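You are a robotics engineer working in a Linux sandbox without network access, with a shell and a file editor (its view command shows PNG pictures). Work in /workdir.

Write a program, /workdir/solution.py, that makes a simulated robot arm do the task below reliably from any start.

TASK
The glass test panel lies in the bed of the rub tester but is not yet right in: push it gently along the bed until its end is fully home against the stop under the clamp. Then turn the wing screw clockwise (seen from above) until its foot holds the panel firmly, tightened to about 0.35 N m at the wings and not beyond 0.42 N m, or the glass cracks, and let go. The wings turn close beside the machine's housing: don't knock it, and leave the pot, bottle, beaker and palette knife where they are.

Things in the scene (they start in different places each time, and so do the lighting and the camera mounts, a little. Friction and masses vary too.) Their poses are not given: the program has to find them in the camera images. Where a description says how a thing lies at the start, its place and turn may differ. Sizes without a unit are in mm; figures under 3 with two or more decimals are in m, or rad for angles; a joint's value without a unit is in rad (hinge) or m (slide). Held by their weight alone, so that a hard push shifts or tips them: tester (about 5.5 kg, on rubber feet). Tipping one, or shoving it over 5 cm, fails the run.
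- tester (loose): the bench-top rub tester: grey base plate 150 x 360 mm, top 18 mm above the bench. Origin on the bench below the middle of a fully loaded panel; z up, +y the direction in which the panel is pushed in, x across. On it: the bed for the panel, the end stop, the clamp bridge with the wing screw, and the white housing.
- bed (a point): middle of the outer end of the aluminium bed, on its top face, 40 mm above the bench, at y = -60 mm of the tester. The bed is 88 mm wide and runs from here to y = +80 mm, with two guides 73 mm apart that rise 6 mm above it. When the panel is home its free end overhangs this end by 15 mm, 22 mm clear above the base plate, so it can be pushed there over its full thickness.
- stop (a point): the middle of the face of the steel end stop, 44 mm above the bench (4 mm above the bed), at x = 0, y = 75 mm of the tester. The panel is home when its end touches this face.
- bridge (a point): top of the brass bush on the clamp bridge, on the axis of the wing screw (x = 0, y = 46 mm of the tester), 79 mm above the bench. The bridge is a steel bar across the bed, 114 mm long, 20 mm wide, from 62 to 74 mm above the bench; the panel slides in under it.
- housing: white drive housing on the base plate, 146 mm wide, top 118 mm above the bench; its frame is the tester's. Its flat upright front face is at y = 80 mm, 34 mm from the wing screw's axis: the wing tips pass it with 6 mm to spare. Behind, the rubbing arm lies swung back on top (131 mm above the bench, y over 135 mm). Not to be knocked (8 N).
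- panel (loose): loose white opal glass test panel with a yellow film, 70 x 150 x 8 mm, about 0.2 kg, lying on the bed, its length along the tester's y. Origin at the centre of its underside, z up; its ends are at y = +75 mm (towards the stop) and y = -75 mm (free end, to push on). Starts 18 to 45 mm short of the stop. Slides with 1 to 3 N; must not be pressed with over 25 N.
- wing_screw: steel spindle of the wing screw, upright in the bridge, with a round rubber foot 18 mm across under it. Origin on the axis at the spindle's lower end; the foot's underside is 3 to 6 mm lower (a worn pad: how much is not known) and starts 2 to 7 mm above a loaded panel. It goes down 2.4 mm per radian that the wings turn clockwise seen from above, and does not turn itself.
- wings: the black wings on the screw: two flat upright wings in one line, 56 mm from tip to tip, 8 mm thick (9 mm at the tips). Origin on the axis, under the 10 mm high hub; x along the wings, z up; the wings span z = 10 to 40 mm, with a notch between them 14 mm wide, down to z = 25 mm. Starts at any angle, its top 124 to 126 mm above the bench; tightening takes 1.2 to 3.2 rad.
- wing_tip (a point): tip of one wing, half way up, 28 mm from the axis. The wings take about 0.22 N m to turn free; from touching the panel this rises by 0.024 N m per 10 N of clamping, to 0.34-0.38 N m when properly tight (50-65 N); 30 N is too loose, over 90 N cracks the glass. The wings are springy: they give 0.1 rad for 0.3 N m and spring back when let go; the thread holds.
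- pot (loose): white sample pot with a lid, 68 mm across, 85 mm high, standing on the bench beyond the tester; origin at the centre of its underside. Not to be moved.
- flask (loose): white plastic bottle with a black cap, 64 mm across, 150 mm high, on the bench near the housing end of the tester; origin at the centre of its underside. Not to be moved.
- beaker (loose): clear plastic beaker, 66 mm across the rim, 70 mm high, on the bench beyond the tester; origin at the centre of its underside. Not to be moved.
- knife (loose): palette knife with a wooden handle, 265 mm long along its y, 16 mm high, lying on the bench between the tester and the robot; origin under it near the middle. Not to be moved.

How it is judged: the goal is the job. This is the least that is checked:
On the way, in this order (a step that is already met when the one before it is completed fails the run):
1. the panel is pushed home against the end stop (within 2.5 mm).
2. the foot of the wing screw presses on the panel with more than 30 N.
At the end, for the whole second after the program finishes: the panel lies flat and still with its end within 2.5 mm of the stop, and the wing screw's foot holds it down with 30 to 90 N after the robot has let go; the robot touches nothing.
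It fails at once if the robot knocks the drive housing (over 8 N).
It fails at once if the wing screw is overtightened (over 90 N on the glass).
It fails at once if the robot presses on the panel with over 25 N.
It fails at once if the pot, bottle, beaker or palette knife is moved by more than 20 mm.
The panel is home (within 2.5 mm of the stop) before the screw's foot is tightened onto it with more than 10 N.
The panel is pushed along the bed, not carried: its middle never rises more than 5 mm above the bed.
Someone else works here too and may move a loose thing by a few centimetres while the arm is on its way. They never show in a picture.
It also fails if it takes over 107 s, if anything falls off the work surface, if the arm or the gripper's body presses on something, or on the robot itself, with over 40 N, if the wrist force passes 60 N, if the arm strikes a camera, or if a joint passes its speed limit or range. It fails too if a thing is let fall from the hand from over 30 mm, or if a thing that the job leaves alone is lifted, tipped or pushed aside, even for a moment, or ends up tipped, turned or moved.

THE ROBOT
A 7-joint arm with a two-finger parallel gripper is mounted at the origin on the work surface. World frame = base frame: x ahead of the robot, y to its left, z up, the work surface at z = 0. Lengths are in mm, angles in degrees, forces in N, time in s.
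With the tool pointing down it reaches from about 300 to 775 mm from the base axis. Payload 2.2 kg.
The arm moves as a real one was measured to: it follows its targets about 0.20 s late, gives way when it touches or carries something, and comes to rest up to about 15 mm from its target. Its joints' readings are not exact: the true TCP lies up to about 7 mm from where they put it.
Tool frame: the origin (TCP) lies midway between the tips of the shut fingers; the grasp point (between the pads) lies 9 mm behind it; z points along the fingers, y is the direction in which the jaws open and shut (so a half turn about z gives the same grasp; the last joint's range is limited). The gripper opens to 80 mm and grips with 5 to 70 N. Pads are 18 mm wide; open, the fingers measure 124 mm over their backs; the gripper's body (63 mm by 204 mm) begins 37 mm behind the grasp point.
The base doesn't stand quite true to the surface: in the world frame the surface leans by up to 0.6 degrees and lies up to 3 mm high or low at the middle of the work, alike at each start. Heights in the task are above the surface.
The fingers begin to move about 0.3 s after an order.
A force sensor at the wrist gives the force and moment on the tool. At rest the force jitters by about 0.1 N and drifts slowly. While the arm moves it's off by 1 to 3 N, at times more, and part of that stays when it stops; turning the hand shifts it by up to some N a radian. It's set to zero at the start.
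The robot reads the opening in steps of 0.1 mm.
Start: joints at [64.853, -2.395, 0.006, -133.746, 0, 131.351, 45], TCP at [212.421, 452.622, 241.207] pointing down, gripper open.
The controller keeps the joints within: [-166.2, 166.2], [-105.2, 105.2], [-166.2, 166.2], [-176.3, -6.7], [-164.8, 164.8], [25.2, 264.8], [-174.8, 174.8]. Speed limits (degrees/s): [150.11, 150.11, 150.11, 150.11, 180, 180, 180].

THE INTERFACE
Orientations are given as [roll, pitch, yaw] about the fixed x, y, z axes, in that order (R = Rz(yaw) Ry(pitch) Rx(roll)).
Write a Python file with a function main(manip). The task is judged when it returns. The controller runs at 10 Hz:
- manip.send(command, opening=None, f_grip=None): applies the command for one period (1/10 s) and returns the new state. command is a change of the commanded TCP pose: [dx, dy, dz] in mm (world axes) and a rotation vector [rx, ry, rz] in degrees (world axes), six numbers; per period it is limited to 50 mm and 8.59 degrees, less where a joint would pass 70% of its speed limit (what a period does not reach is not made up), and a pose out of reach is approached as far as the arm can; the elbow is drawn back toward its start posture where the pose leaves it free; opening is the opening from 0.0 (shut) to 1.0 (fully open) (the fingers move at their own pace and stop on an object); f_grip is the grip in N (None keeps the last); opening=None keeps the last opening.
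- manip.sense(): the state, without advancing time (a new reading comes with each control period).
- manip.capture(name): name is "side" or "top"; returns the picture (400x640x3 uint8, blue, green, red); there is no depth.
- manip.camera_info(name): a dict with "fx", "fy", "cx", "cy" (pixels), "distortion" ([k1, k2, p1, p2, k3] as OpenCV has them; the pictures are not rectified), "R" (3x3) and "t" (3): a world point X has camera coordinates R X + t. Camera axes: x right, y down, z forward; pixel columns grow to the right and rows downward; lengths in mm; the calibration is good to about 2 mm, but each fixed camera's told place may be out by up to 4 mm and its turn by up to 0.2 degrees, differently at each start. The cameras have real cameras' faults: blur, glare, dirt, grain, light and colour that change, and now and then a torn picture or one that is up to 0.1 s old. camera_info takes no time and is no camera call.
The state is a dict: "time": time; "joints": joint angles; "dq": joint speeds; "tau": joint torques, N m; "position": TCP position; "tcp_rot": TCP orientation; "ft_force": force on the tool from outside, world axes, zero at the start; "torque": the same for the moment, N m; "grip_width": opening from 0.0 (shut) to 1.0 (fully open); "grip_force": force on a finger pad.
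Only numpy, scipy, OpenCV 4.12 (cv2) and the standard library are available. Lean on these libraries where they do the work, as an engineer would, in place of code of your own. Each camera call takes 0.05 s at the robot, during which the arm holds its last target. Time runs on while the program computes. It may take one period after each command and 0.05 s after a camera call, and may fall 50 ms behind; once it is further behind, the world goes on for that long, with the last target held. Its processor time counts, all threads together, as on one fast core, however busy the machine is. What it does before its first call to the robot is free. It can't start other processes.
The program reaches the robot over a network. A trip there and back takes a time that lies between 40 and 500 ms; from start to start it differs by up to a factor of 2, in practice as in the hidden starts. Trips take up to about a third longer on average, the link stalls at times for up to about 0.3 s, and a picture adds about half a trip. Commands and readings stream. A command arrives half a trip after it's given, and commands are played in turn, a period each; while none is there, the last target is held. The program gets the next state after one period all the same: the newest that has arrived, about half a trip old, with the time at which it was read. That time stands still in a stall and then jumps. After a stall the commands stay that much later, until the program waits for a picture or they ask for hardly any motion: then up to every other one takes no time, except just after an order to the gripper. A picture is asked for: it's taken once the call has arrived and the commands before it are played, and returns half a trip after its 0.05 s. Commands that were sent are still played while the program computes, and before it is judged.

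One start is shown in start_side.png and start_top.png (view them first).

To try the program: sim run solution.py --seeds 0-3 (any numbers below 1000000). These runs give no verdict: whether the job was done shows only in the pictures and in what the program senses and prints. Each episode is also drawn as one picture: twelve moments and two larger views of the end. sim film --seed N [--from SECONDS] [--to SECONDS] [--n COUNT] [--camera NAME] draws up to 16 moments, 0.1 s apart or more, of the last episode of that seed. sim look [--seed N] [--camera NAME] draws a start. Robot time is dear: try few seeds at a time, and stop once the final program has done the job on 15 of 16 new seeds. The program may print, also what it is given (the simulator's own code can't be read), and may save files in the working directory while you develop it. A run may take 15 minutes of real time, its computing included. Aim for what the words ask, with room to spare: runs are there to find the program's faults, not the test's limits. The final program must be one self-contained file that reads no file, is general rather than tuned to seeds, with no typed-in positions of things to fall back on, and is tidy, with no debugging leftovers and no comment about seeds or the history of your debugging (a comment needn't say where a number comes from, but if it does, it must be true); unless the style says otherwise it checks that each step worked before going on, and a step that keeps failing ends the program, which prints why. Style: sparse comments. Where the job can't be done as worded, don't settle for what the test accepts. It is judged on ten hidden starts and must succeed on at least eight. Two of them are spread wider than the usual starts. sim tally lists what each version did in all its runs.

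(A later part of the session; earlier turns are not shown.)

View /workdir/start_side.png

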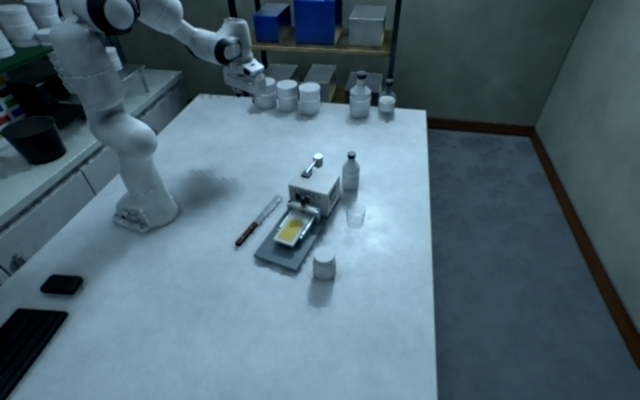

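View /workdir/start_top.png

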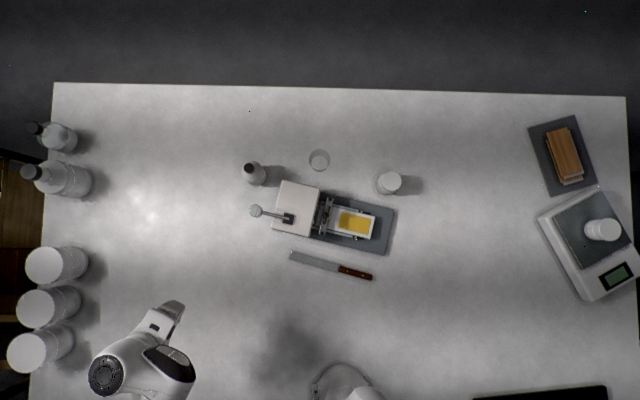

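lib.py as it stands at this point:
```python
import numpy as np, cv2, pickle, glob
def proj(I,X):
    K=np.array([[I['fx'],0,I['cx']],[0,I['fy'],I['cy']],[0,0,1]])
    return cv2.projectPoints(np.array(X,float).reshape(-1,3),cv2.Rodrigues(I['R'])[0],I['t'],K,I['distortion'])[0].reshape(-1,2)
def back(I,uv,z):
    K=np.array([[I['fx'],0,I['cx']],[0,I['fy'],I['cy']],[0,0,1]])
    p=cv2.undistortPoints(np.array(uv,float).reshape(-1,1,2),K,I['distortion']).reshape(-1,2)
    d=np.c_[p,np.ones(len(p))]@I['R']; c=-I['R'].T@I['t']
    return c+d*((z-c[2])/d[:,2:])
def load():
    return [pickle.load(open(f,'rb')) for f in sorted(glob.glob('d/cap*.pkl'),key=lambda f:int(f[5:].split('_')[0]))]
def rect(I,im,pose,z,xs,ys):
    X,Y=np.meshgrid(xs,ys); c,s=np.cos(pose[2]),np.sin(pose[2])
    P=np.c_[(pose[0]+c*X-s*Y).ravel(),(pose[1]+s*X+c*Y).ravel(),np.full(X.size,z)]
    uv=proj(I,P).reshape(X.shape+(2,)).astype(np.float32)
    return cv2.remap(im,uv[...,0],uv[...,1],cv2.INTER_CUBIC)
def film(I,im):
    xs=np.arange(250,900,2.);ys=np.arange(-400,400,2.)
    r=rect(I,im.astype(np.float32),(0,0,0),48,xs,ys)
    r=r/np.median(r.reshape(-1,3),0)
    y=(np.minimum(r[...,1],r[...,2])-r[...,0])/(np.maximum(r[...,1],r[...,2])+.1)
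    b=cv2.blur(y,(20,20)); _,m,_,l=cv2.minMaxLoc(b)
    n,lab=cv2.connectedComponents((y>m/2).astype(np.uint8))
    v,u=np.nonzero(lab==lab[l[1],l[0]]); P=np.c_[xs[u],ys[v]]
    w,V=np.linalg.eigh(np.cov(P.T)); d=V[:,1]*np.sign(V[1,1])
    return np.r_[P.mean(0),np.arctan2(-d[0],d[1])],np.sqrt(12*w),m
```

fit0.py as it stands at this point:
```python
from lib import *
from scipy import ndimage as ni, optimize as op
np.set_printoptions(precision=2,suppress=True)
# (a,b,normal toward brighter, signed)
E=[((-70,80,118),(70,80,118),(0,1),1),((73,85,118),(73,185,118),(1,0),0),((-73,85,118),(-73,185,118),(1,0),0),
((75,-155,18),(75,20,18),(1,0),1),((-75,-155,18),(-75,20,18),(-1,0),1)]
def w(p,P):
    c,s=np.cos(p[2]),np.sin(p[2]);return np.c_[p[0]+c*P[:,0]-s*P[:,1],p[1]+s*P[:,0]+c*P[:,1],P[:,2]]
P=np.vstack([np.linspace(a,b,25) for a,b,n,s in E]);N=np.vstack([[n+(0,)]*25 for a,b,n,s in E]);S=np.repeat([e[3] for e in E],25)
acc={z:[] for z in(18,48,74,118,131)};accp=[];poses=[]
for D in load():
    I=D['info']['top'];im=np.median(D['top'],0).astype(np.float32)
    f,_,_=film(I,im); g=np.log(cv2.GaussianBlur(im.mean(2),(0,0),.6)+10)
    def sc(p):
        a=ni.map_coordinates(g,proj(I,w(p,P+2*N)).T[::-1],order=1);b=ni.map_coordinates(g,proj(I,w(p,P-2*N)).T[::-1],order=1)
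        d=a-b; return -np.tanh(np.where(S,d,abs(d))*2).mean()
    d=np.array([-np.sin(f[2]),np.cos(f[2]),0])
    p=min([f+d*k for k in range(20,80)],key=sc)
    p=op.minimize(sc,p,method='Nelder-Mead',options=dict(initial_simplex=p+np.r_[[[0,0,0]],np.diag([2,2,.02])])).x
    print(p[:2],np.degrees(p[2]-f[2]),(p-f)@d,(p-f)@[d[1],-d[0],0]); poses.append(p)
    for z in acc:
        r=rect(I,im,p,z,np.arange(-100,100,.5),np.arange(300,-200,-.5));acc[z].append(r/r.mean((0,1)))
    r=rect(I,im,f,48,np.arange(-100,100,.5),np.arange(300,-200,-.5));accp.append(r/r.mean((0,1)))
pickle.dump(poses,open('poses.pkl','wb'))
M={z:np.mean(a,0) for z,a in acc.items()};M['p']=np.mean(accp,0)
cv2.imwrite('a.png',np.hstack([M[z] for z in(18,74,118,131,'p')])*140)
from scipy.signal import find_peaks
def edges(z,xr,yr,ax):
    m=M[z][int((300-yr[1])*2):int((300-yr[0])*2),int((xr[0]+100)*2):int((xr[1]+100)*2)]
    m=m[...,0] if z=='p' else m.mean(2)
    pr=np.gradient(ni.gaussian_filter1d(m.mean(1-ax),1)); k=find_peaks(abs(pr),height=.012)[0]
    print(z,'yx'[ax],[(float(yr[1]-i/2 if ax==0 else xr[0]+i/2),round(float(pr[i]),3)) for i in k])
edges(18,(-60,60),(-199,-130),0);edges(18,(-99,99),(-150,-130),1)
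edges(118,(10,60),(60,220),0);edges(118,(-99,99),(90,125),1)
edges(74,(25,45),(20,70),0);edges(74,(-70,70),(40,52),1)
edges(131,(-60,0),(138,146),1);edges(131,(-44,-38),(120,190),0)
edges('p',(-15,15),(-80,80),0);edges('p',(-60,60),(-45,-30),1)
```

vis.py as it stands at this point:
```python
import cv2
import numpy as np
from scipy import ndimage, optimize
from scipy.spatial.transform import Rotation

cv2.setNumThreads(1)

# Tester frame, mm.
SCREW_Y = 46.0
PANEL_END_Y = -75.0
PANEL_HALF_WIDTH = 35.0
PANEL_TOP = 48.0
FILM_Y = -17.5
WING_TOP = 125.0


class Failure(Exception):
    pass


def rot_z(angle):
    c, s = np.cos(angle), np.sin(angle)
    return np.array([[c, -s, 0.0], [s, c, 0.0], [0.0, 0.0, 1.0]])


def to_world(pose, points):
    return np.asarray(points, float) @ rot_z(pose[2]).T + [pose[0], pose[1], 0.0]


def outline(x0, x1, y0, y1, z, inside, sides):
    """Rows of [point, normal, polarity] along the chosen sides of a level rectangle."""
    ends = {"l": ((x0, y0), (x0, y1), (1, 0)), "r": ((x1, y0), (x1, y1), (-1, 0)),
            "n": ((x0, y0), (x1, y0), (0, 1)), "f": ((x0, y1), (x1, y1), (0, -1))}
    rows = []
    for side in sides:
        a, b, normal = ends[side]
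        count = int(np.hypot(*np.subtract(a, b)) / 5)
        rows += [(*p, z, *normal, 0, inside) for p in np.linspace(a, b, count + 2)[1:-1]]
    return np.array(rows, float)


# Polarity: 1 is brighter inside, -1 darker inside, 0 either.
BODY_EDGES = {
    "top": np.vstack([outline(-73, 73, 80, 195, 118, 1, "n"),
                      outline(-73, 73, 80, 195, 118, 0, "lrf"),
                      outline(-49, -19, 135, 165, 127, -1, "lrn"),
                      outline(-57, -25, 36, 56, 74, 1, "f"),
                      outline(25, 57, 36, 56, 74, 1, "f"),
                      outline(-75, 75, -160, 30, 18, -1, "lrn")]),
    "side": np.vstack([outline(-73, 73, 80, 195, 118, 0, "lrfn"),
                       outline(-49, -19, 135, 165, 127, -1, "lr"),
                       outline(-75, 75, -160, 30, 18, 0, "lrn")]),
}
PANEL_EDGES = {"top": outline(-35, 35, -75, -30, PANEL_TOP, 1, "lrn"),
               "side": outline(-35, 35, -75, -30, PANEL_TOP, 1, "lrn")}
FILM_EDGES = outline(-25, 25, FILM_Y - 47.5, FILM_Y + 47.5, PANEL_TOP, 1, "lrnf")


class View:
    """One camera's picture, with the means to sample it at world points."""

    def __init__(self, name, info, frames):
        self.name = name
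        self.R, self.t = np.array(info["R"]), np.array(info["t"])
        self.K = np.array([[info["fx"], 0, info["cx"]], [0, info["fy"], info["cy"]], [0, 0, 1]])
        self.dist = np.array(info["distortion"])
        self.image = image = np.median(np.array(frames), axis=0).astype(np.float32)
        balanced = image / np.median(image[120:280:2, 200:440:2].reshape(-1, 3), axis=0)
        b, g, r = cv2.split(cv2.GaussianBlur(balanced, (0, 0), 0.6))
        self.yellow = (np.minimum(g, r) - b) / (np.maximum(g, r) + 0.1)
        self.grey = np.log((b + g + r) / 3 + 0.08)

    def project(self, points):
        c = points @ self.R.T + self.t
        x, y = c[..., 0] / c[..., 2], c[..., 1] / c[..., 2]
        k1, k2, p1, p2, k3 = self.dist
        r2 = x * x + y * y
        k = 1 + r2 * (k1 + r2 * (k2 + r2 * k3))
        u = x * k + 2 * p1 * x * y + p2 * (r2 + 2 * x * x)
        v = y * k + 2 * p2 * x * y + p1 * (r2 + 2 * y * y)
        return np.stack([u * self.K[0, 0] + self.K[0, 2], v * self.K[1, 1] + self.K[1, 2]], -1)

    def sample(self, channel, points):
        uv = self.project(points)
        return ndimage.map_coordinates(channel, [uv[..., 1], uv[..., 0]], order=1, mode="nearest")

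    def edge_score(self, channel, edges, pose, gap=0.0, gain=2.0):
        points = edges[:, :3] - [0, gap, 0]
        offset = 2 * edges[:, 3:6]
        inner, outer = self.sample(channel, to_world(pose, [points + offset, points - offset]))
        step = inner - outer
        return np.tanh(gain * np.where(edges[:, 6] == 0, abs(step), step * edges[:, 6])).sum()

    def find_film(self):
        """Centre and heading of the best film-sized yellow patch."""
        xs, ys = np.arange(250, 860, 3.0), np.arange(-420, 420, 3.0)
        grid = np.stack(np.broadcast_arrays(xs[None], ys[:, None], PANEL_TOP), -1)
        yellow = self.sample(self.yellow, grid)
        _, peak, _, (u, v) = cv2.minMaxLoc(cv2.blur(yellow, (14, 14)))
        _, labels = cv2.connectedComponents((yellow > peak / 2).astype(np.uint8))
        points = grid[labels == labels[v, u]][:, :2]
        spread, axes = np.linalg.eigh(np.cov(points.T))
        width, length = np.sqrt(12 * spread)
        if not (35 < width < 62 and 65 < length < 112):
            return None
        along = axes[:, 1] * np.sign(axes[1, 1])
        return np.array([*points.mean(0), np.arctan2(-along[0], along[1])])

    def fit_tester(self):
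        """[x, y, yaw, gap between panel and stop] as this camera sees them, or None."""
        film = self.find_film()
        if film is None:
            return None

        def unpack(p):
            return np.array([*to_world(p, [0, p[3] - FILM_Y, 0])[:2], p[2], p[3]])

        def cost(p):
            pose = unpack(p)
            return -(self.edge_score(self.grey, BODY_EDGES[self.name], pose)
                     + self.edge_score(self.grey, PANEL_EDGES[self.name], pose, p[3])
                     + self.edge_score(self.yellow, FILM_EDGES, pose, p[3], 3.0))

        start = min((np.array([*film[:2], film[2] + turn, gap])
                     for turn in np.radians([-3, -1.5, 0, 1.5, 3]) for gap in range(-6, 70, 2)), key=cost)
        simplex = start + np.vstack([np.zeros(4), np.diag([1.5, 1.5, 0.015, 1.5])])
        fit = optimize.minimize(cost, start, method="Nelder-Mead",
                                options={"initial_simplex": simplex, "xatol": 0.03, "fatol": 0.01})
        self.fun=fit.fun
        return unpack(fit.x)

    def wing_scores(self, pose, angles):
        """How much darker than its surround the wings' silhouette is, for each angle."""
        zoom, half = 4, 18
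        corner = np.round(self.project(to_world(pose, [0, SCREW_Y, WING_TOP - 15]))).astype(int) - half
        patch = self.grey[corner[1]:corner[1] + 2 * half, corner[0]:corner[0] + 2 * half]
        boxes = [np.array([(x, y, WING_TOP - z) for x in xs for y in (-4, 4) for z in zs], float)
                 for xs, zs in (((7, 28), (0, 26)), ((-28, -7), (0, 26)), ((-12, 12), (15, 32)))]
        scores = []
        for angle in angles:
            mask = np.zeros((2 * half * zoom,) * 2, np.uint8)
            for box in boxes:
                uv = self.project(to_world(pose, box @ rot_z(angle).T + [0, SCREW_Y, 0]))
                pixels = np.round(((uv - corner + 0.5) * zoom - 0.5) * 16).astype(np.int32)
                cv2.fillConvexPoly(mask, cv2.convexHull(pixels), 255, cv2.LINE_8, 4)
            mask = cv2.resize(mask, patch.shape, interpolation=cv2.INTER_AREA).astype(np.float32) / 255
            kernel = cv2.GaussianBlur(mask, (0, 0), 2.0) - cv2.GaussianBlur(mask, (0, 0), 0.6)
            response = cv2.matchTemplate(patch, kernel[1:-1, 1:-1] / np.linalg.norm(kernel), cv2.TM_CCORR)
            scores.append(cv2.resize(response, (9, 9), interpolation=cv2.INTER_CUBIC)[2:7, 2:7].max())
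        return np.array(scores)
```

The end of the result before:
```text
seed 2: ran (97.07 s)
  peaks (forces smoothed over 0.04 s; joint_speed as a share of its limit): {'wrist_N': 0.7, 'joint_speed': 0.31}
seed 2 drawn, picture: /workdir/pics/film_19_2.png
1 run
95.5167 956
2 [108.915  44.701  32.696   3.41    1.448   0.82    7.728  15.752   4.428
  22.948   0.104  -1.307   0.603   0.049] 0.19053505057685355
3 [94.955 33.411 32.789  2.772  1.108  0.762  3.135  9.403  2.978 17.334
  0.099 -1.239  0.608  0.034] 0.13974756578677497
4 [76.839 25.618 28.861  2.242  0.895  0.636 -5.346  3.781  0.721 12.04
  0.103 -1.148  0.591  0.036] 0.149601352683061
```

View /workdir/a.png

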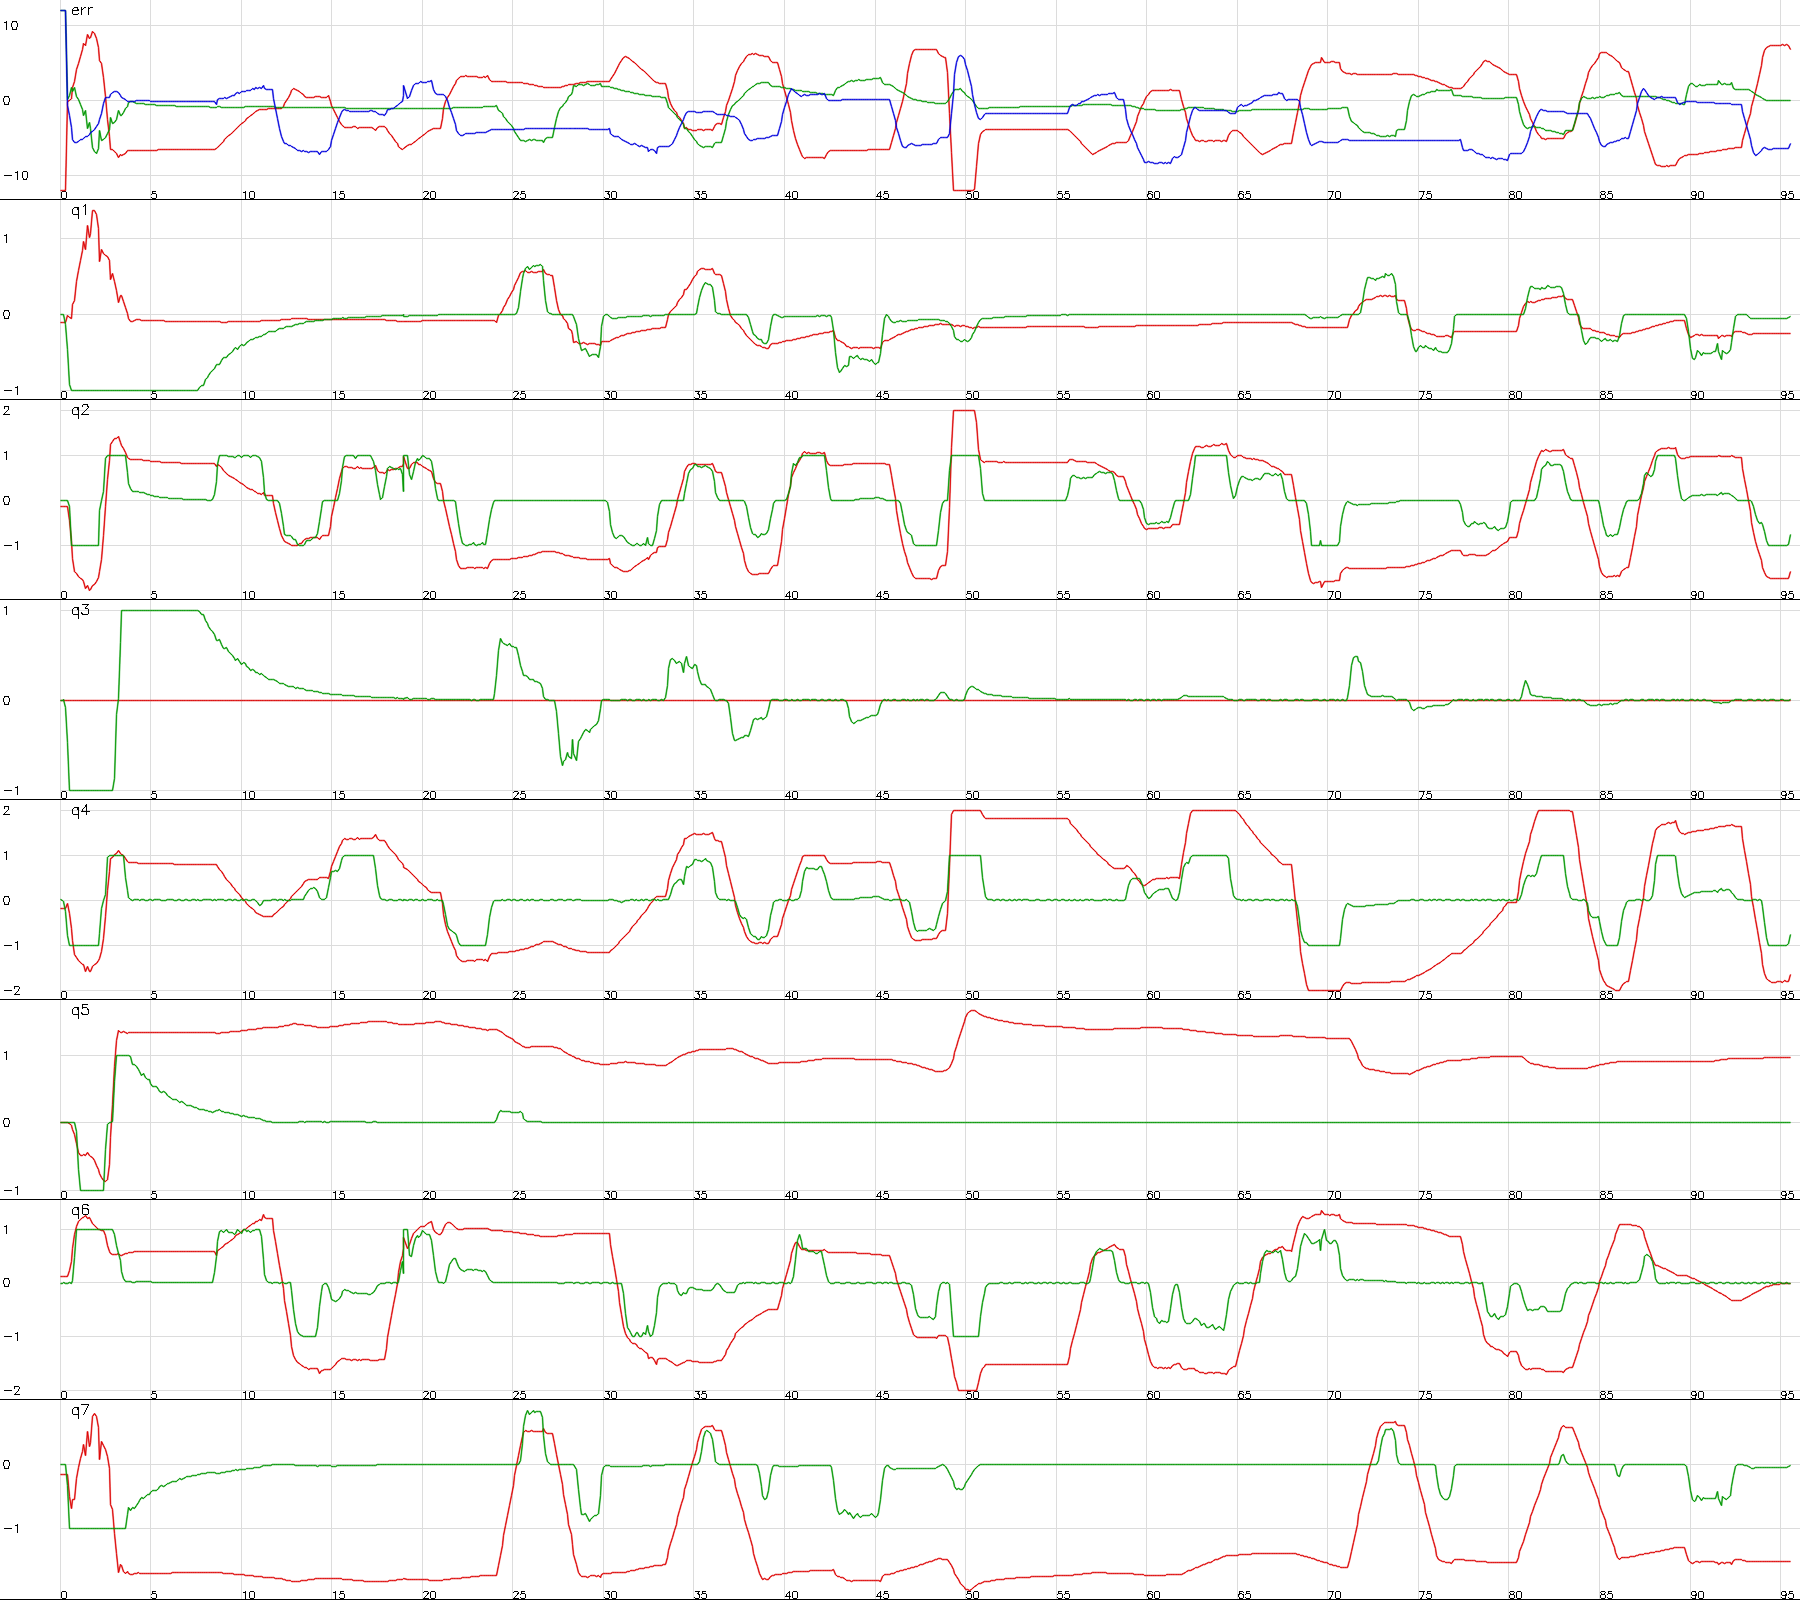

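```bash
cd /workdir; cat > solution.py <<'E'
"""Push the glass panel home in the rub tester and clamp it with the wing screw.

The cameras find the tester and the angle of the wings. Three touches (base plate, seated
panel, side of the bed) then place the screw in the arm's own coordinates, and the screw is
turned until the torque has risen by the right amount over its free-running value.
Units: mm, N, N m, s, rad. Points are in the tester's frame unless passed through to_world.
"""
from collections import deque

import cv2
import numpy as np
from scipy import ndimage, optimize
from scipy.spatial.transform import Rotation

cv2.setNumThreads(1)

PLATE_TOP = 18.0
PLATE_END_Y = -160.0
BED_HALF_WIDTH = 44.0
PANEL_END_Y = -75.0
PANEL_TOP = 48.0
FILM_Y = -17.5
SCREW_Y = 46.0
WING_TOP = 125.0
SCREW_LEAD = 2.4

FINGER_HALF_WIDTH = 9.0
FINGER_BACK = 12.0
FULL_OPENING = 80.0
WING_OPENING = 22.0
PUSH_Z = 42.0
GRASP_Z = 104.0
CLEAR_Z = 140.0
WRIST_LIMIT = np.radians(167)

TORQUE_RISE = 0.135
TORQUE_LIMIT = 0.395
TORQUE_SLOPE = 0.4
MAX_TURN = 3.8
TIME_LIMIT = 107.0
ATTEMPTS = 3

UP = np.array([0.0, 0.0, 1.0])


class Failure(Exception):
    """A step did not work; it may be tried again."""


class Abort(Exception):
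    """Going on could do damage."""


def rot_z(angle):
    c, s = np.cos(angle), np.sin(angle)
    return np.array([[c, -s, 0.0], [s, c, 0.0], [0.0, 0.0, 1.0]])


def to_world(pose, points):
    return np.asarray(points, float) @ rot_z(pose[2]).T + [pose[0], pose[1], 0.0]


def outline(x0, x1, y0, y1, z, polarity, sides):
    """Rows of [point, inward normal, polarity] on a rectangle's left, right, near or far side."""
    ends = {"l": ((x0, y0), (x0, y1), (1, 0)), "r": ((x1, y0), (x1, y1), (-1, 0)),
            "n": ((x0, y0), (x1, y0), (0, 1)), "f": ((x0, y1), (x1, y1), (0, -1))}
    rows = []
    for side in sides:
        a, b, normal = ends[side]
        count = int(np.hypot(*np.subtract(a, b)) / 5)
        rows += [(*p, z, *normal, 0, polarity) for p in np.linspace(a, b, count + 2)[1:-1]]
    return np.array(rows, float)


# Polarity: 1 is brighter inside, -1 darker inside, 0 either.
BODY_EDGES = np.vstack([outline(-73, 73, 80, 195, 118, 1, "n"),
                        outline(-73, 73, 80, 195, 118, 0, "lrf"),
                        outline(-49, -19, 135, 165, 127, -1, "lrn"),
                        outline(-57, -25, 36, 56, 74, 1, "f"),
                        outline(25, 57, 36, 56, 74, 1, "f"),
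                        outline(-75, 75, PLATE_END_Y, 30, PLATE_TOP, -1, "lrn")])
SIDE_EDGES = np.vstack([outline(-73, 73, 80, 195, 118, 0, "lrnf"),
                        outline(-49, -19, 135, 165, 127, -1, "lr"),
                        outline(-75, 75, PLATE_END_Y, 30, PLATE_TOP, 0, "lrn")])
PANEL_EDGES = outline(-35, 35, PANEL_END_Y, -30, PANEL_TOP, 1, "lrn")
FILM_EDGES = outline(-25, 25, FILM_Y - 47.5, FILM_Y + 47.5, PANEL_TOP, 1, "lrnf")


def refine(cost, start, steps):
    simplex = start + np.vstack([np.zeros(len(steps)), np.diag(steps)])
    return optimize.minimize(cost, start, method="Nelder-Mead",
                             options={"initial_simplex": simplex, "xatol": 0.03, "fatol": 0.01})


class View:
    """A camera's picture. A pose is [x, y, yaw] of the tester and the panel's gap to the stop."""

    def __init__(self, manip, name, frames):
        self.info = manip.camera_info(name)
        image = np.median([manip.capture(name) for _ in range(frames)], axis=0).astype(np.float32)
        image /= np.median(image[120:280:2, 200:440:2].reshape(-1, 3), axis=0) + 1
        b, g, r = cv2.split(cv2.GaussianBlur(image, (0, 0), 0.6))
        self.yellow = (np.minimum(g, r) - b) / (np.maximum(g, r) + 0.1)
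        self.grey = np.log((b + g + r) / 3 + 0.08)

    def project(self, points):
        i = self.info
        matrix = np.array([[i["fx"], 0, i["cx"]], [0, i["fy"], i["cy"]], [0, 0, 1]])
        local = points.reshape(-1, 3) @ np.transpose(i["R"]) + i["t"]
        uv, _ = cv2.projectPoints(local, np.zeros(3), np.zeros(3), matrix, np.array(i["distortion"]))
        return uv.reshape(*points.shape[:-1], 2)

    def sample(self, channel, points):
        uv = self.project(points)
        return ndimage.map_coordinates(channel, [uv[..., 1], uv[..., 0]], order=1, mode="nearest")

    def edge_score(self, channel, edges, pose, gap=0.0, gain=2.0):
        points, across = edges[:, :3] - [0, gap, 0], 2 * edges[:, 3:6]
        inner, outer = self.sample(channel, to_world(pose, [points + across, points - across]))
        step = inner - outer
        return np.tanh(gain * np.where(edges[:, 6] == 0, abs(step), step * edges[:, 6])).sum()

    def model_score(self, body_edges, pose):
        return (self.edge_score(self.grey, body_edges, pose)
                + self.edge_score(self.grey, PANEL_EDGES, pose, pose[3])
                + self.edge_score(self.yellow, FILM_EDGES, pose, pose[3], 3.0))

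    def find_film(self):
        """Centre and heading of the yellowest film-sized patch in reach."""
        xs, ys = np.arange(280, 840, 3.5), np.arange(-400, 400, 3.5)
        grid = np.stack(np.broadcast_arrays(xs[None], ys[:, None], PANEL_TOP), -1)
        yellow = self.sample(self.yellow, grid)
        smooth = cv2.blur(yellow, (12, 12))
        for _ in range(4):
            _, peak, _, (u, v) = cv2.minMaxLoc(smooth)
            _, labels = cv2.connectedComponents((yellow > peak / 2).astype(np.uint8))
            points = grid[labels == labels[v, u]][:, :2]
            if len(points) > 100:
                spread, axes = np.linalg.eigh(np.cov(points.T))
                width, length = np.sqrt(12 * abs(spread))
                if 36 < width < 62 and 72 < length < 112:
                    along = axes[:, 1] * np.sign(axes[1, 1])
                    return np.array([*points.mean(0), np.arctan2(-along[0], along[1])])
            cv2.circle(smooth, (u, v), 20, 0.0, -1)
        raise Failure("the panel's yellow film is not in sight")

    def find_tester(self):
        film = self.find_film()

        def pose_of(p):
            return np.array([*to_world(p, [0, p[3] - FILM_Y, 0])[:2], p[2], p[3]])

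        def cost(p):
            return -self.model_score(BODY_EDGES, pose_of(p))

        start = min((np.array([*film[:2], film[2] + turn, gap])
                     for turn in np.radians([-2, 0, 2]) for gap in range(-6, 70, 2)), key=cost)
        fit = refine(cost, start, [1.5, 1.5, 0.015, 1.5])
        if fit.fun > -60:
            raise Failure("the tester's outline does not match the picture")
        return pose_of(fit.x)

    def align(self, pose):
        """The pose found from above, shifted to take up the side camera's calibration error."""
        def cost(shift):
            return -self.model_score(SIDE_EDGES, pose + [*shift, 0, 0])

        start = min((np.array([x, y], float) for x in range(-15, 16, 3) for y in range(-24, 17, 4)), key=cost)
        return pose + [*refine(cost, start, [1.5, 1.5]).x, 0, 0]

    def wing_scores(self, pose, angles):
        """How much darker than its surround the wings' silhouette is, for each angle."""
        zoom, half = 4, 18
        corner = np.round(self.project(to_world(pose, [0, SCREW_Y, WING_TOP - 15]))).astype(int) - half
        patch = self.grey[corner[1]:corner[1] + 2 * half, corner[0]:corner[0] + 2 * half]
        boxes = [np.array([(x, y, WING_TOP - z) for x in xs for y in (-4, 4) for z in zs], float)
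                 for xs, zs in (((7, 28), (0, 26)), ((-28, -7), (0, 26)), ((-12, 12), (15, 32)))]
        scores = []
        for angle in angles:
            mask = np.zeros((2 * half * zoom,) * 2, np.uint8)
            for box in boxes:
                uv = self.project(to_world(pose, box @ rot_z(angle).T + [0, SCREW_Y, 0]))
                pixels = np.round(((uv - corner + 0.5) * zoom - 0.5) * 16).astype(np.int32)
                cv2.fillConvexPoly(mask, cv2.convexHull(pixels), 255, cv2.LINE_8, 4)
            mask = cv2.resize(mask, patch.shape, interpolation=cv2.INTER_AREA).astype(np.float32)
            kernel = cv2.GaussianBlur(mask, (0, 0), 2.0) - cv2.GaussianBlur(mask, (0, 0), 0.6)
            response = cv2.matchTemplate(patch, kernel[1:-1, 1:-1] / np.linalg.norm(kernel), cv2.TM_CCORR)
            scores.append(cv2.resize(response, (9, 9), interpolation=cv2.INTER_CUBIC)[2:7, 2:7].max())
        return np.array(scores)

    def plan_view(self, pose, box, z, margin=0):
        """Band-passed picture of a level rectangle on the tester, at 2 mm per pixel."""
        x0, x1, y0, y1 = box
        xs, ys = np.arange(x0 - margin, x1 + margin, 2.0), np.arange(y0 - margin, y1 + margin, 2.0)
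        grid = np.stack(np.broadcast_arrays(xs[None], ys[:, None], z), -1)
        return self.sample(self.grey - cv2.GaussianBlur(self.grey, (0, 0), 3), to_world(pose, grid))

    def shift_since(self, earlier, pose, box, z):
        """How far a part of the tester has moved since an earlier view; 0 if that is unclear."""
        margin = 70
        match = cv2.matchTemplate(self.plan_view(pose, box, z, margin), earlier.plan_view(pose, box, z),
                                  cv2.TM_CCOEFF_NORMED)
        _, best, _, where = cv2.minMaxLoc(match)
        clear = best > 0.45 and best > match[margin // 2, margin // 2] + 0.15
        return float(np.linalg.norm(2 * np.array(where) - margin)) if clear else 0.0


def jacobian(joints, tool):
    """Jacobian of the point `tool` mm beyond the wrist, from the arm's modified DH table."""
    links = [(0, 333, 0), (0, 0, -90), (0, 316, 90), (82.5, 0, 90), (-82.5, 384, -90), (0, 0, 90), (88, 0, 90)]
    turns = Rotation.from_euler("XZ", [(link[2], q) for link, q in zip(links, joints)], degrees=True)
    frame, point, axes, origins = np.eye(3), np.zeros(3), [], []
    for (a, d, _), turn in zip(links, turns.as_matrix()):
        point = point + a * frame[:, 0] + d * (frame @ turn)[:, 2]
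        frame = frame @ turn
        axes.append(frame[:, 2])
        origins.append(point)
    return np.vstack([np.cross(axes, point + tool * axes[-1] - origins).T, np.transpose(axes)])


class Arm:
    """Keeps the hand pointing down and on a reference path in spite of the joints' friction."""

    PITCH_JOINTS = [1, 3, 5]
    JOINT_STIFFNESS = np.diag([85.0, 30.0, 31.0])
    HAND_STIFFNESS = np.diag([400e-6] * 3 + [15.0] * 3)
    FRICTION = 0.85 * np.array([2.5, 1.0, 0.7])
    SWING_PLAY = 2.5
    LAG = 4

    def __init__(self, manip):
        self.manip = manip
        self.states = deque([manip.sense()], maxlen=20)
        self.ref, self.yaw = self.position, np.radians(self.state["tcp_rot"][2])
        self.refs = deque([self.ref] * (self.LAG + 1), maxlen=self.LAG + 1)
        self.trim, self.slip, self.goal = np.zeros(3), np.zeros(4), self.ref
        self.sent, self.sent_rotation = self.ref, Rotation.from_rotvec(self.yaw * UP)

    @property
    def state(self):
        return self.states[-1]

    @property
    def position(self):
        return np.array(self.state["position"], float)

    @property
    def hand_yaw(self):
        return self.yaw + (np.radians(self.state["tcp_rot"][2]) - self.yaw + np.pi) % (2 * np.pi) - np.pi

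    @property
    def width(self):
        return self.state["grip_width"] * FULL_OPENING

    def mean(self, key, count=3):
        return np.mean([s[key] for s in list(self.states)[-count:]], axis=0)

    def twist(self, count=1):
        """Clockwise torque of the hand about its own axis."""
        axis = Rotation.from_euler("xyz", self.state["tcp_rot"], degrees=True).apply(UP)
        return -float(self.mean("torque", count) @ axis)

    def friction_lead(self, motion):
        """Offset of the command that just overcomes friction in the joints that have to move."""
        joints = self.state["joints"]
        tcp = jacobian(joints, 219.6)[:, self.PITCH_JOINTS]
        flange = jacobian(joints, 119.6)[:, self.PITCH_JOINTS]
        swing = np.cross(UP, self.ref) / np.hypot(*self.ref[:2])
        in_plane = np.r_[motion - swing * (motion @ swing), 0, 0, 0]
        weight = np.array([1, 1, 1, 300, 300, 300])
        rates = np.linalg.lstsq(tcp * weight[:, None], in_plane, rcond=None)[0]
        self.slip = np.clip(self.slip + np.r_[rates / 0.002, motion @ swing / 0.8], -1, 1)
        stiffness = self.JOINT_STIFFNESS + flange.T @ self.HAND_STIFFNESS @ flange
        lead = tcp @ np.linalg.solve(stiffness, self.FRICTION * self.slip[:3])
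        return lead[:3] + swing * self.SWING_PLAY * self.slip[3], lead[3:]

    def step(self, shift=(0, 0, 0), turn=0.0, servo=None, **gripper):
        """One control period. `servo` projects the position error that is to be trimmed away."""
        self.ref, self.yaw = self.ref + shift, self.yaw + turn
        self.refs.append(self.ref)
        fresh = len(self.states) > 1 and self.state["time"] > self.states[-2]["time"]
        if servo is not None and fresh:
            error = servo @ (self.refs[0] - self.position)
            self.trim = np.clip(self.trim + 0.12 * (error - np.clip(error, -0.25, 0.25)), -15, 15)
        goal = self.ref + self.trim
        lead, lean = self.friction_lead(goal - self.goal)
        target = goal + lead
        rotation = Rotation.from_rotvec(lean) * Rotation.from_rotvec(self.yaw * UP)
        command = np.r_[target - self.sent, (rotation * self.sent_rotation.inv()).as_rotvec(degrees=True)]
        self.goal, self.sent, self.sent_rotation = goal, target, rotation
        self.states.append(self.manip.send(command, **gripper))

    def wait(self, periods, **options):
        for _ in range(periods):
            self.step(**options)

    def move(self, target, yaw=None, speed=100.0, guard=None, **gripper):
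        shift, turn = target - self.ref, 0.0 if yaw is None else yaw - self.yaw
        count = int(15 * max(np.linalg.norm(shift) / speed, abs(turn) / 1.4)) + 3
        rest = self.mean("ft_force")
        for share in np.diff(1 - np.cos(np.linspace(0, np.pi, count + 1))) / 2:
            self.step(shift * share, turn * share, **gripper)
            if guard and np.linalg.norm(self.mean("ft_force", 2) - rest) > guard:
                self.move(self.position - 8 * shift / np.linalg.norm(shift))
                raise Failure("the hand met something on its way")

    def settle(self, tolerance=1.0, periods=30):
        self.wait(self.LAG + 2)
        for _ in range(periods):
            if all(np.linalg.norm(s["position"] - self.ref) < tolerance for s in list(self.states)[-3:]):
                return
            self.step(servo=np.eye(3))
        if np.linalg.norm(self.position - self.ref) > tolerance + 3:
            raise Failure("the hand did not reach its target")

    def probe(self, direction, distance, speed, force, limit):
        """Creep along a line until blocked; returns where, or None after the full distance."""
        rest, start = self.mean("ft_force", 4), self.ref
        across = np.eye(3) - np.outer(direction, direction)
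        for period in range(int(10 * distance / speed) + self.LAG + 2):
            left = distance - (self.ref - start) @ direction
            pressed = (rest - self.mean("ft_force", 2)) @ direction
            before = self.states[-4]
            span = self.state["time"] - before["time"]
            slowed = (self.position - before["position"]) @ direction < 0.3 * speed * span
            if pressed > limit or (pressed > force and slowed and period > self.LAG + 4):
                self.wait(3)
                return self.mean("position", 2)
            self.step(direction * min(speed / 10, left), servo=across if pressed < force / 2 else None)
        return None

    def grip(self, width, force):
        self.step(opening=width / FULL_OPENING, f_grip=force)
        self.wait(8)
        for _ in range(20):
            before = self.states[-4]
            still = abs(self.state["grip_width"] - before["grip_width"]) * FULL_OPENING < 0.15
            if still and self.state["time"] > before["time"] + 0.2:
                return
            self.step()


class Job:
    def __init__(self, manip):
        self.manip, self.arm = manip, Arm(manip)
        self.top = self.pose = self.wing_angle = self.free_torque = None
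        self.offset = np.zeros(3)
        self.turned = 0.0

    def at(self, x, y, z):
        """A point of the tester in the arm's coordinates."""
        return to_world(self.pose, self.offset + [x, y, z])

    def touch(self, axis, sign, expected, distance, force, what):
        """Probe along an axis of the tester and correct that axis by where the contact is."""
        direction = rot_z(self.pose[2])[:, axis]
        contact = self.arm.probe(sign * direction, distance, 9.0, force, force + 5)
        if contact is not None:
            error = (contact - to_world(self.pose, [0, 0, 0])) @ direction - expected
            if abs(error) < 15:
                self.offset[axis] = error
                return
        self.arm.move(self.arm.position - 8 * sign * direction)
        raise Failure(f"{what} was not felt where it was seen")

    def retry(self, step, needs):
        for attempt in range(1, ATTEMPTS + 1):
            if self.arm.state["time"] + needs > TIME_LIMIT:
                raise Abort(f"no time left for {step.__name__}")
            try:
                return step()
            except Failure as problem:
                print(f"{step.__name__}, attempt {attempt}: {problem}")
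                self.rise()
        raise Abort(f"{step.__name__} keeps failing")

    def rise(self, height=CLEAR_Z):
        arm = self.arm
        if arm.ref[2] < height + self.offset[2]:
            arm.move(np.array([*arm.ref[:2], height + self.offset[2]]), speed=120)

    def survey(self):
        self.top = View(self.manip, "top", 3)
        self.pose = self.top.find_tester()

    def find_wings(self):
        self.survey()
        side = View(self.manip, "side", 3)
        angles = np.radians(np.arange(0, 180, 3))
        scores = self.top.wing_scores(self.pose, angles) + side.wing_scores(side.align(self.pose), angles)
        if np.ptp(scores) < 0.5:
            raise Failure("the wings cannot be made out")
        self.wing_angle = angles[np.argmax(scores)]

    def stand_back(self):
        """Take the hand past the tester's free end, where the arm does not hide it from above."""
        arm = self.arm
        point = self.at(-40, -150, CLEAR_Z) - [0, 110, 0]
        point[:2] *= min(1.0, 680 / np.hypot(*point[:2]))
        point[2] = max(point[2], arm.ref[2] - 40)
        arm.move(point, self.pose[2] + np.pi / 2, speed=320, opening=0.0, f_grip=20)
        arm.wait(3)

    def check_unmoved(self):
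        shift = View(self.manip, "top", 1).shift_since(self.top, self.pose, (-80, 80, 60, 200), 118.0)
        if shift > 5:
            raise Failure(f"the tester has been moved by {shift:.0f} mm")

    def seat_panel(self):
        """The jaws stay across the bed, which keeps the gripper's body away from the wings."""
        arm = self.arm
        self.stand_back()
        self.survey()
        panel_end = PANEL_END_Y - self.pose[3]
        behind = max(panel_end - 26, (panel_end + PLATE_END_Y) / 2 - 7)
        self.offset[:] = 0
        arm.move(self.at(-40, behind, 85), self.pose[2] + np.pi / 2, speed=180)
        arm.wait(3)
        self.check_unmoved()
        arm.move(self.at(-40, behind, PLATE_TOP + 17), speed=60, guard=6)
        arm.settle(2.5, 10)
        self.touch(2, -1, PLATE_TOP, 36, 2.5, "the base plate")

        arm.move(self.at(-40, behind, PUSH_Z))
        arm.move(self.at(0, behind, PUSH_Z), guard=6)
        arm.settle()
        home = PANEL_END_Y - FINGER_HALF_WIDTH
        self.touch(1, 1, home, home - behind + 26, 5.5, "the end stop")

        arm.move(self.at(0, home - 14, PUSH_Z))
        arm.move(self.at(-78, home - 14, PUSH_Z), guard=6)
        arm.move(self.at(-78, -35, 38), guard=6)
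        arm.settle(1.5, 15)
        self.touch(0, 1, -BED_HALF_WIDTH - FINGER_BACK, 42, 2.5, "the side of the bed")
        arm.move(self.at(-72, -35, 40))
        self.rise(100)

        touched = self.pose
        self.stand_back()
        self.survey()
        seen, self.pose = self.pose, np.array([*touched[:2], (touched[2] + self.pose[2]) / 2, 0.0])
        if np.linalg.norm(seen[:2] - touched[:2]) > 6:
            self.pose = seen
            raise Failure("the tester was moved during the push")
        if seen[3] > 4:
            raise Failure(f"the panel is still {seen[3]:.0f} mm from the stop")
        print(f"panel home; gap seen {seen[3]:.1f} mm")

    def grasp_wings(self):
        """Returns the torque reading of the empty hand."""
        arm = self.arm
        above = self.at(0, SCREW_Y, CLEAR_Z)
        highest = np.arctan2(above[1], above[0]) + np.pi / 4 + WRIST_LIMIT
        yaw = highest - (highest - self.pose[2] - self.wing_angle) % np.pi
        arm.move(above + 20 * UP, yaw, speed=200, opening=WING_OPENING / FULL_OPENING)
        arm.move(above - 4 * UP, speed=50)
        arm.settle()
        depth = arm.ref[2] - self.at(0, SCREW_Y, GRASP_Z - SCREW_LEAD * self.turned)[2]
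        if arm.probe(-UP, depth, 8.0, 2.0, 3.5) is not None:
            raise Failure("the fingers were stopped above the wings")
        zero = arm.twist(6)
        arm.grip(0.0, 60)
        if not 6 < arm.width < 11.5:
            width = arm.width
            self.release()
            raise Failure(f"the jaws closed to {width:.1f} mm, not on the wings")
        return zero

    def turn(self, angle):
        self.arm.step(-UP * SCREW_LEAD * angle, -angle)
        self.turned += angle
        self.wing_angle -= angle

    def turn_until_tight(self, zero):
        """Returns the torque reading that stands for free running, or None if the wrist ran out."""
        arm = self.arm
        start, history = arm.hand_yaw, []
        known = self.free_torque

        def spent():
            return np.radians(arm.state["joints"][6]) + arm.hand_yaw - arm.yaw > WRIST_LIMIT + 0.05

        # The sensor's zero creeps as the hand turns, so the free-running level is a trailing one.
        level = zero + (known or 0.25)
        while True:
            angle, torque = start - arm.hand_yaw, arm.twist(2)
            history.append((angle, torque))
            earlier = [t for a, t in history if max(0.22, angle - 0.7) < a < max(0.5, angle - 0.25)]
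            if len(earlier) > 4 and (known is None or np.median(earlier) < zero + known + 0.03):
                level = np.median(earlier)
                self.free_torque = self.free_torque or level - zero
            if torque > level + 0.04:
                break
            if spent():
                return None
            if self.turned > MAX_TURN or len(history) > 250:
                raise Abort("the screw does not tighten")
            self.turn(np.clip(0.17 - (arm.hand_yaw - arm.yaw), 0, 0.03))

        for _ in range(10):
            arm.wait(8)
            missing = min(level + TORQUE_RISE, zero + TORQUE_LIMIT) - arm.twist(3)
            if missing < 0.008:
                return level
            if spent():
                return None
            for _ in range(3):
                self.turn(min(0.8 * missing / TORQUE_SLOPE, 0.12) / 3)
        raise Abort("the torque does not build up")

    def release(self):
        arm = self.arm
        arm.grip(WING_OPENING - 2, 20)
        if arm.width < WING_OPENING - 5:
            raise Abort("the jaws did not open")
        zero = arm.twist(3)
        arm.probe(UP, self.at(0, SCREW_Y, WING_TOP + 3)[2] - arm.ref[2], 16.0, 15.0, 20.0)
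        self.rise(CLEAR_Z + 20)
        return zero

    def tighten(self):
        zero = self.grasp_wings()
        level = self.turn_until_tight(zero)
        held = self.arm.twist(3)
        torque = held - self.release()
        if level is None:
            raise Failure("the wrist is at the end of its range")
        print(f"tightened to {torque:.3f} N m, {held - level:.3f} over free running, in {self.turned:.2f} rad")

    def run(self):
        self.retry(self.find_wings, 60)
        self.retry(self.seat_panel, 55)
        self.retry(self.tighten, 15)
        self.arm.wait(5)


def main(manip):
    try:
        Job(manip).run()
    except Abort as problem:
        print(f"stopped: {problem}")
E
cat > wrap.py <<'E'

import pickle as _pk, time as _tm
_main=main
def main(m):
    LOG=[];IM=[];EV=[];J={}
    class M:
        sense=staticmethod(m.sense);camera_info=staticmethod(m.camera_info)
        def capture(s,n):
            i=m.capture(n);IM.append((n,m.sense()['time'],i));return i
        def send(s,c,**k):
            st=m.send(c,**k);a=J['j'].arm;LOG.append(dict(st,ref=a.ref,cmd=a.sent,yaw=a.yaw,trim=a.trim,tw=-float(np.array(st['torque'])@Rotation.from_euler('xyz',st['tcp_rot'],degrees=True).apply(UP))));return st
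    oi=Job.__init__
    def init(s,mm): J['j']=s;oi(s,mm)
    Job.__init__=init
    def hook(name):
        f=getattr(Job,name)
        def g(s,*a):
            t0=m.sense()['time'];r=f(s,*a);EV.append((name,t0,m.sense()['time'],r,s.pose.copy(),s.offset.copy()))
            if name in('survey','grasp_wings'):print(name,'t %.1f'%m.sense()['time'],np.round(s.pose*[1,1,57.3,1],1),np.round(s.offset,1),'' if r is None else 'w %.1f'%s.arm.width)
            return r
        g.__name__=name;setattr(Job,name,g)
    for n in('survey','touch','grasp_wings','turn_until_tight','release','find_wings'):hook(n)
    key=int(abs(m.camera_info('top')['t'][0])*100)
    try:_main(M())
    finally:
        print('key',key)
        _pk.dump(dict(log=LOG,im=IM,ev=EV,pose=J['j'].pose,off=J['j'].offset,info={n:m.camera_info(n) for n in('top','side')}),open('/workdir/d/r_%d.pkl'%key,'wb'))
E
cat > off.py <<'E'
from lib import load
from solution import *
import time
class M:
    def __init__(s,D): s.D=D;s.i=0
    def camera_info(s,n): return s.D['info'][n]
    def capture(s,n): s.i+=1;return s.D[n][s.i%3]
for D in load():
    t=time.process_time();j=Job.__new__(Job);j.manip=M(D);j.find_wings()
    print(np.round(j.pose*[1,1,57.3,1],1),round(np.degrees(j.wing_angle)),round(time.process_time()-t,2))
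E
python3 off.py; cat solution.py wrap.py > dev.py; sim run dev.py --seeds 0-1
```

```text
[612.3 -12.7 -23.7  17.6] 69 0.21
[566.2 -95.4   3.5  33.5] 150 0.2
[ 444.9 -120.6  -20.2   26. ] 165 0.21
[669.1  89.7  23.7  33. ] 156 0.19
[548.3 -21.8  -6.2  28.5] 87 0.19
[534.3  -4.8 -20.8  32.4] 159 0.2
[570.9  66.1 -14.3  20.3] 165 0.21
[473.3 101.6 -10.7  34.1] 108 0.2
[503.8 -81.7  14.   20.9] 9 0.2
[ 646.3 -151.8  -17.4   40.7] 126 0.19
[533.5 110.4  15.4  32.9] 159 0.2
[613.2 -78.7 -23.7  19.5] 120 0.2
[466.7 150.5 -17.   37.5] 30 0.19
[505.4  -5.2 -11.8  18.6] 75 0.2
[476.5  65.7  18.3  29.1] 99 0.2
[646.5  -1.3 -23.4  40.6] 135 0.21
seed 0: ran (63.64 s, 0.39 s of it while the program computed)
  peaks (forces smoothed over 0.04 s; joint_speed as a share of its limit): {'wrist_N': 7.3, 'joint_speed': 0.25}
  printed:
    survey t 0.8 [612.3 -12.7 -23.7  17.6] [0. 0. 0.] 
    survey t 6.6 [612.2 -13.2 -23.6  17.1] [0. 0. 0.] 
    survey t 35.8 [612.1 -12.7 -23.7  -2.3] [-2.5  0.8  0.4] 
    panel home; gap seen -2.3 mm
    grasp_wings t 48.5 [612.2 -13.2 -23.7   0. ] [-2.5  0.8  0.4] w 7.4
    tightened to 0.365 N m, 0.141 over free running, in 2.04 rad
    key 7413
seed 1: ran (67.44 s, 0.4 s of it while the program computed)
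  peaks (forces smoothed over 0.04 s; joint_speed as a share of its limit): {'wrist_N': 6.9, 'joint_speed': 0.35}
  printed:
    survey t 0.9 [669.   89.8  23.8  33. ] [0. 0. 0.] 
    survey t 7.0 [669.3  89.7  23.8  32.9] [0. 0. 0.] 
    survey t 38.2 [669.1  89.5  23.8   0. ] [  1.6 -10.    2. ] 
    panel home; gap seen 0.0 mm
    grasp_wings t 51.0 [669.3  89.7  23.8   0. ] [  1.6 -10.    2. ] w 7.4
    tightened to 0.360 N m, 0.144 over free running, in 2.27 rad
    key 9498
seed 0 drawn, picture: /workdir/pics/film_21_0.png
seed 1 drawn, picture: /workdir/pics/film_21_1.png
2 run
```

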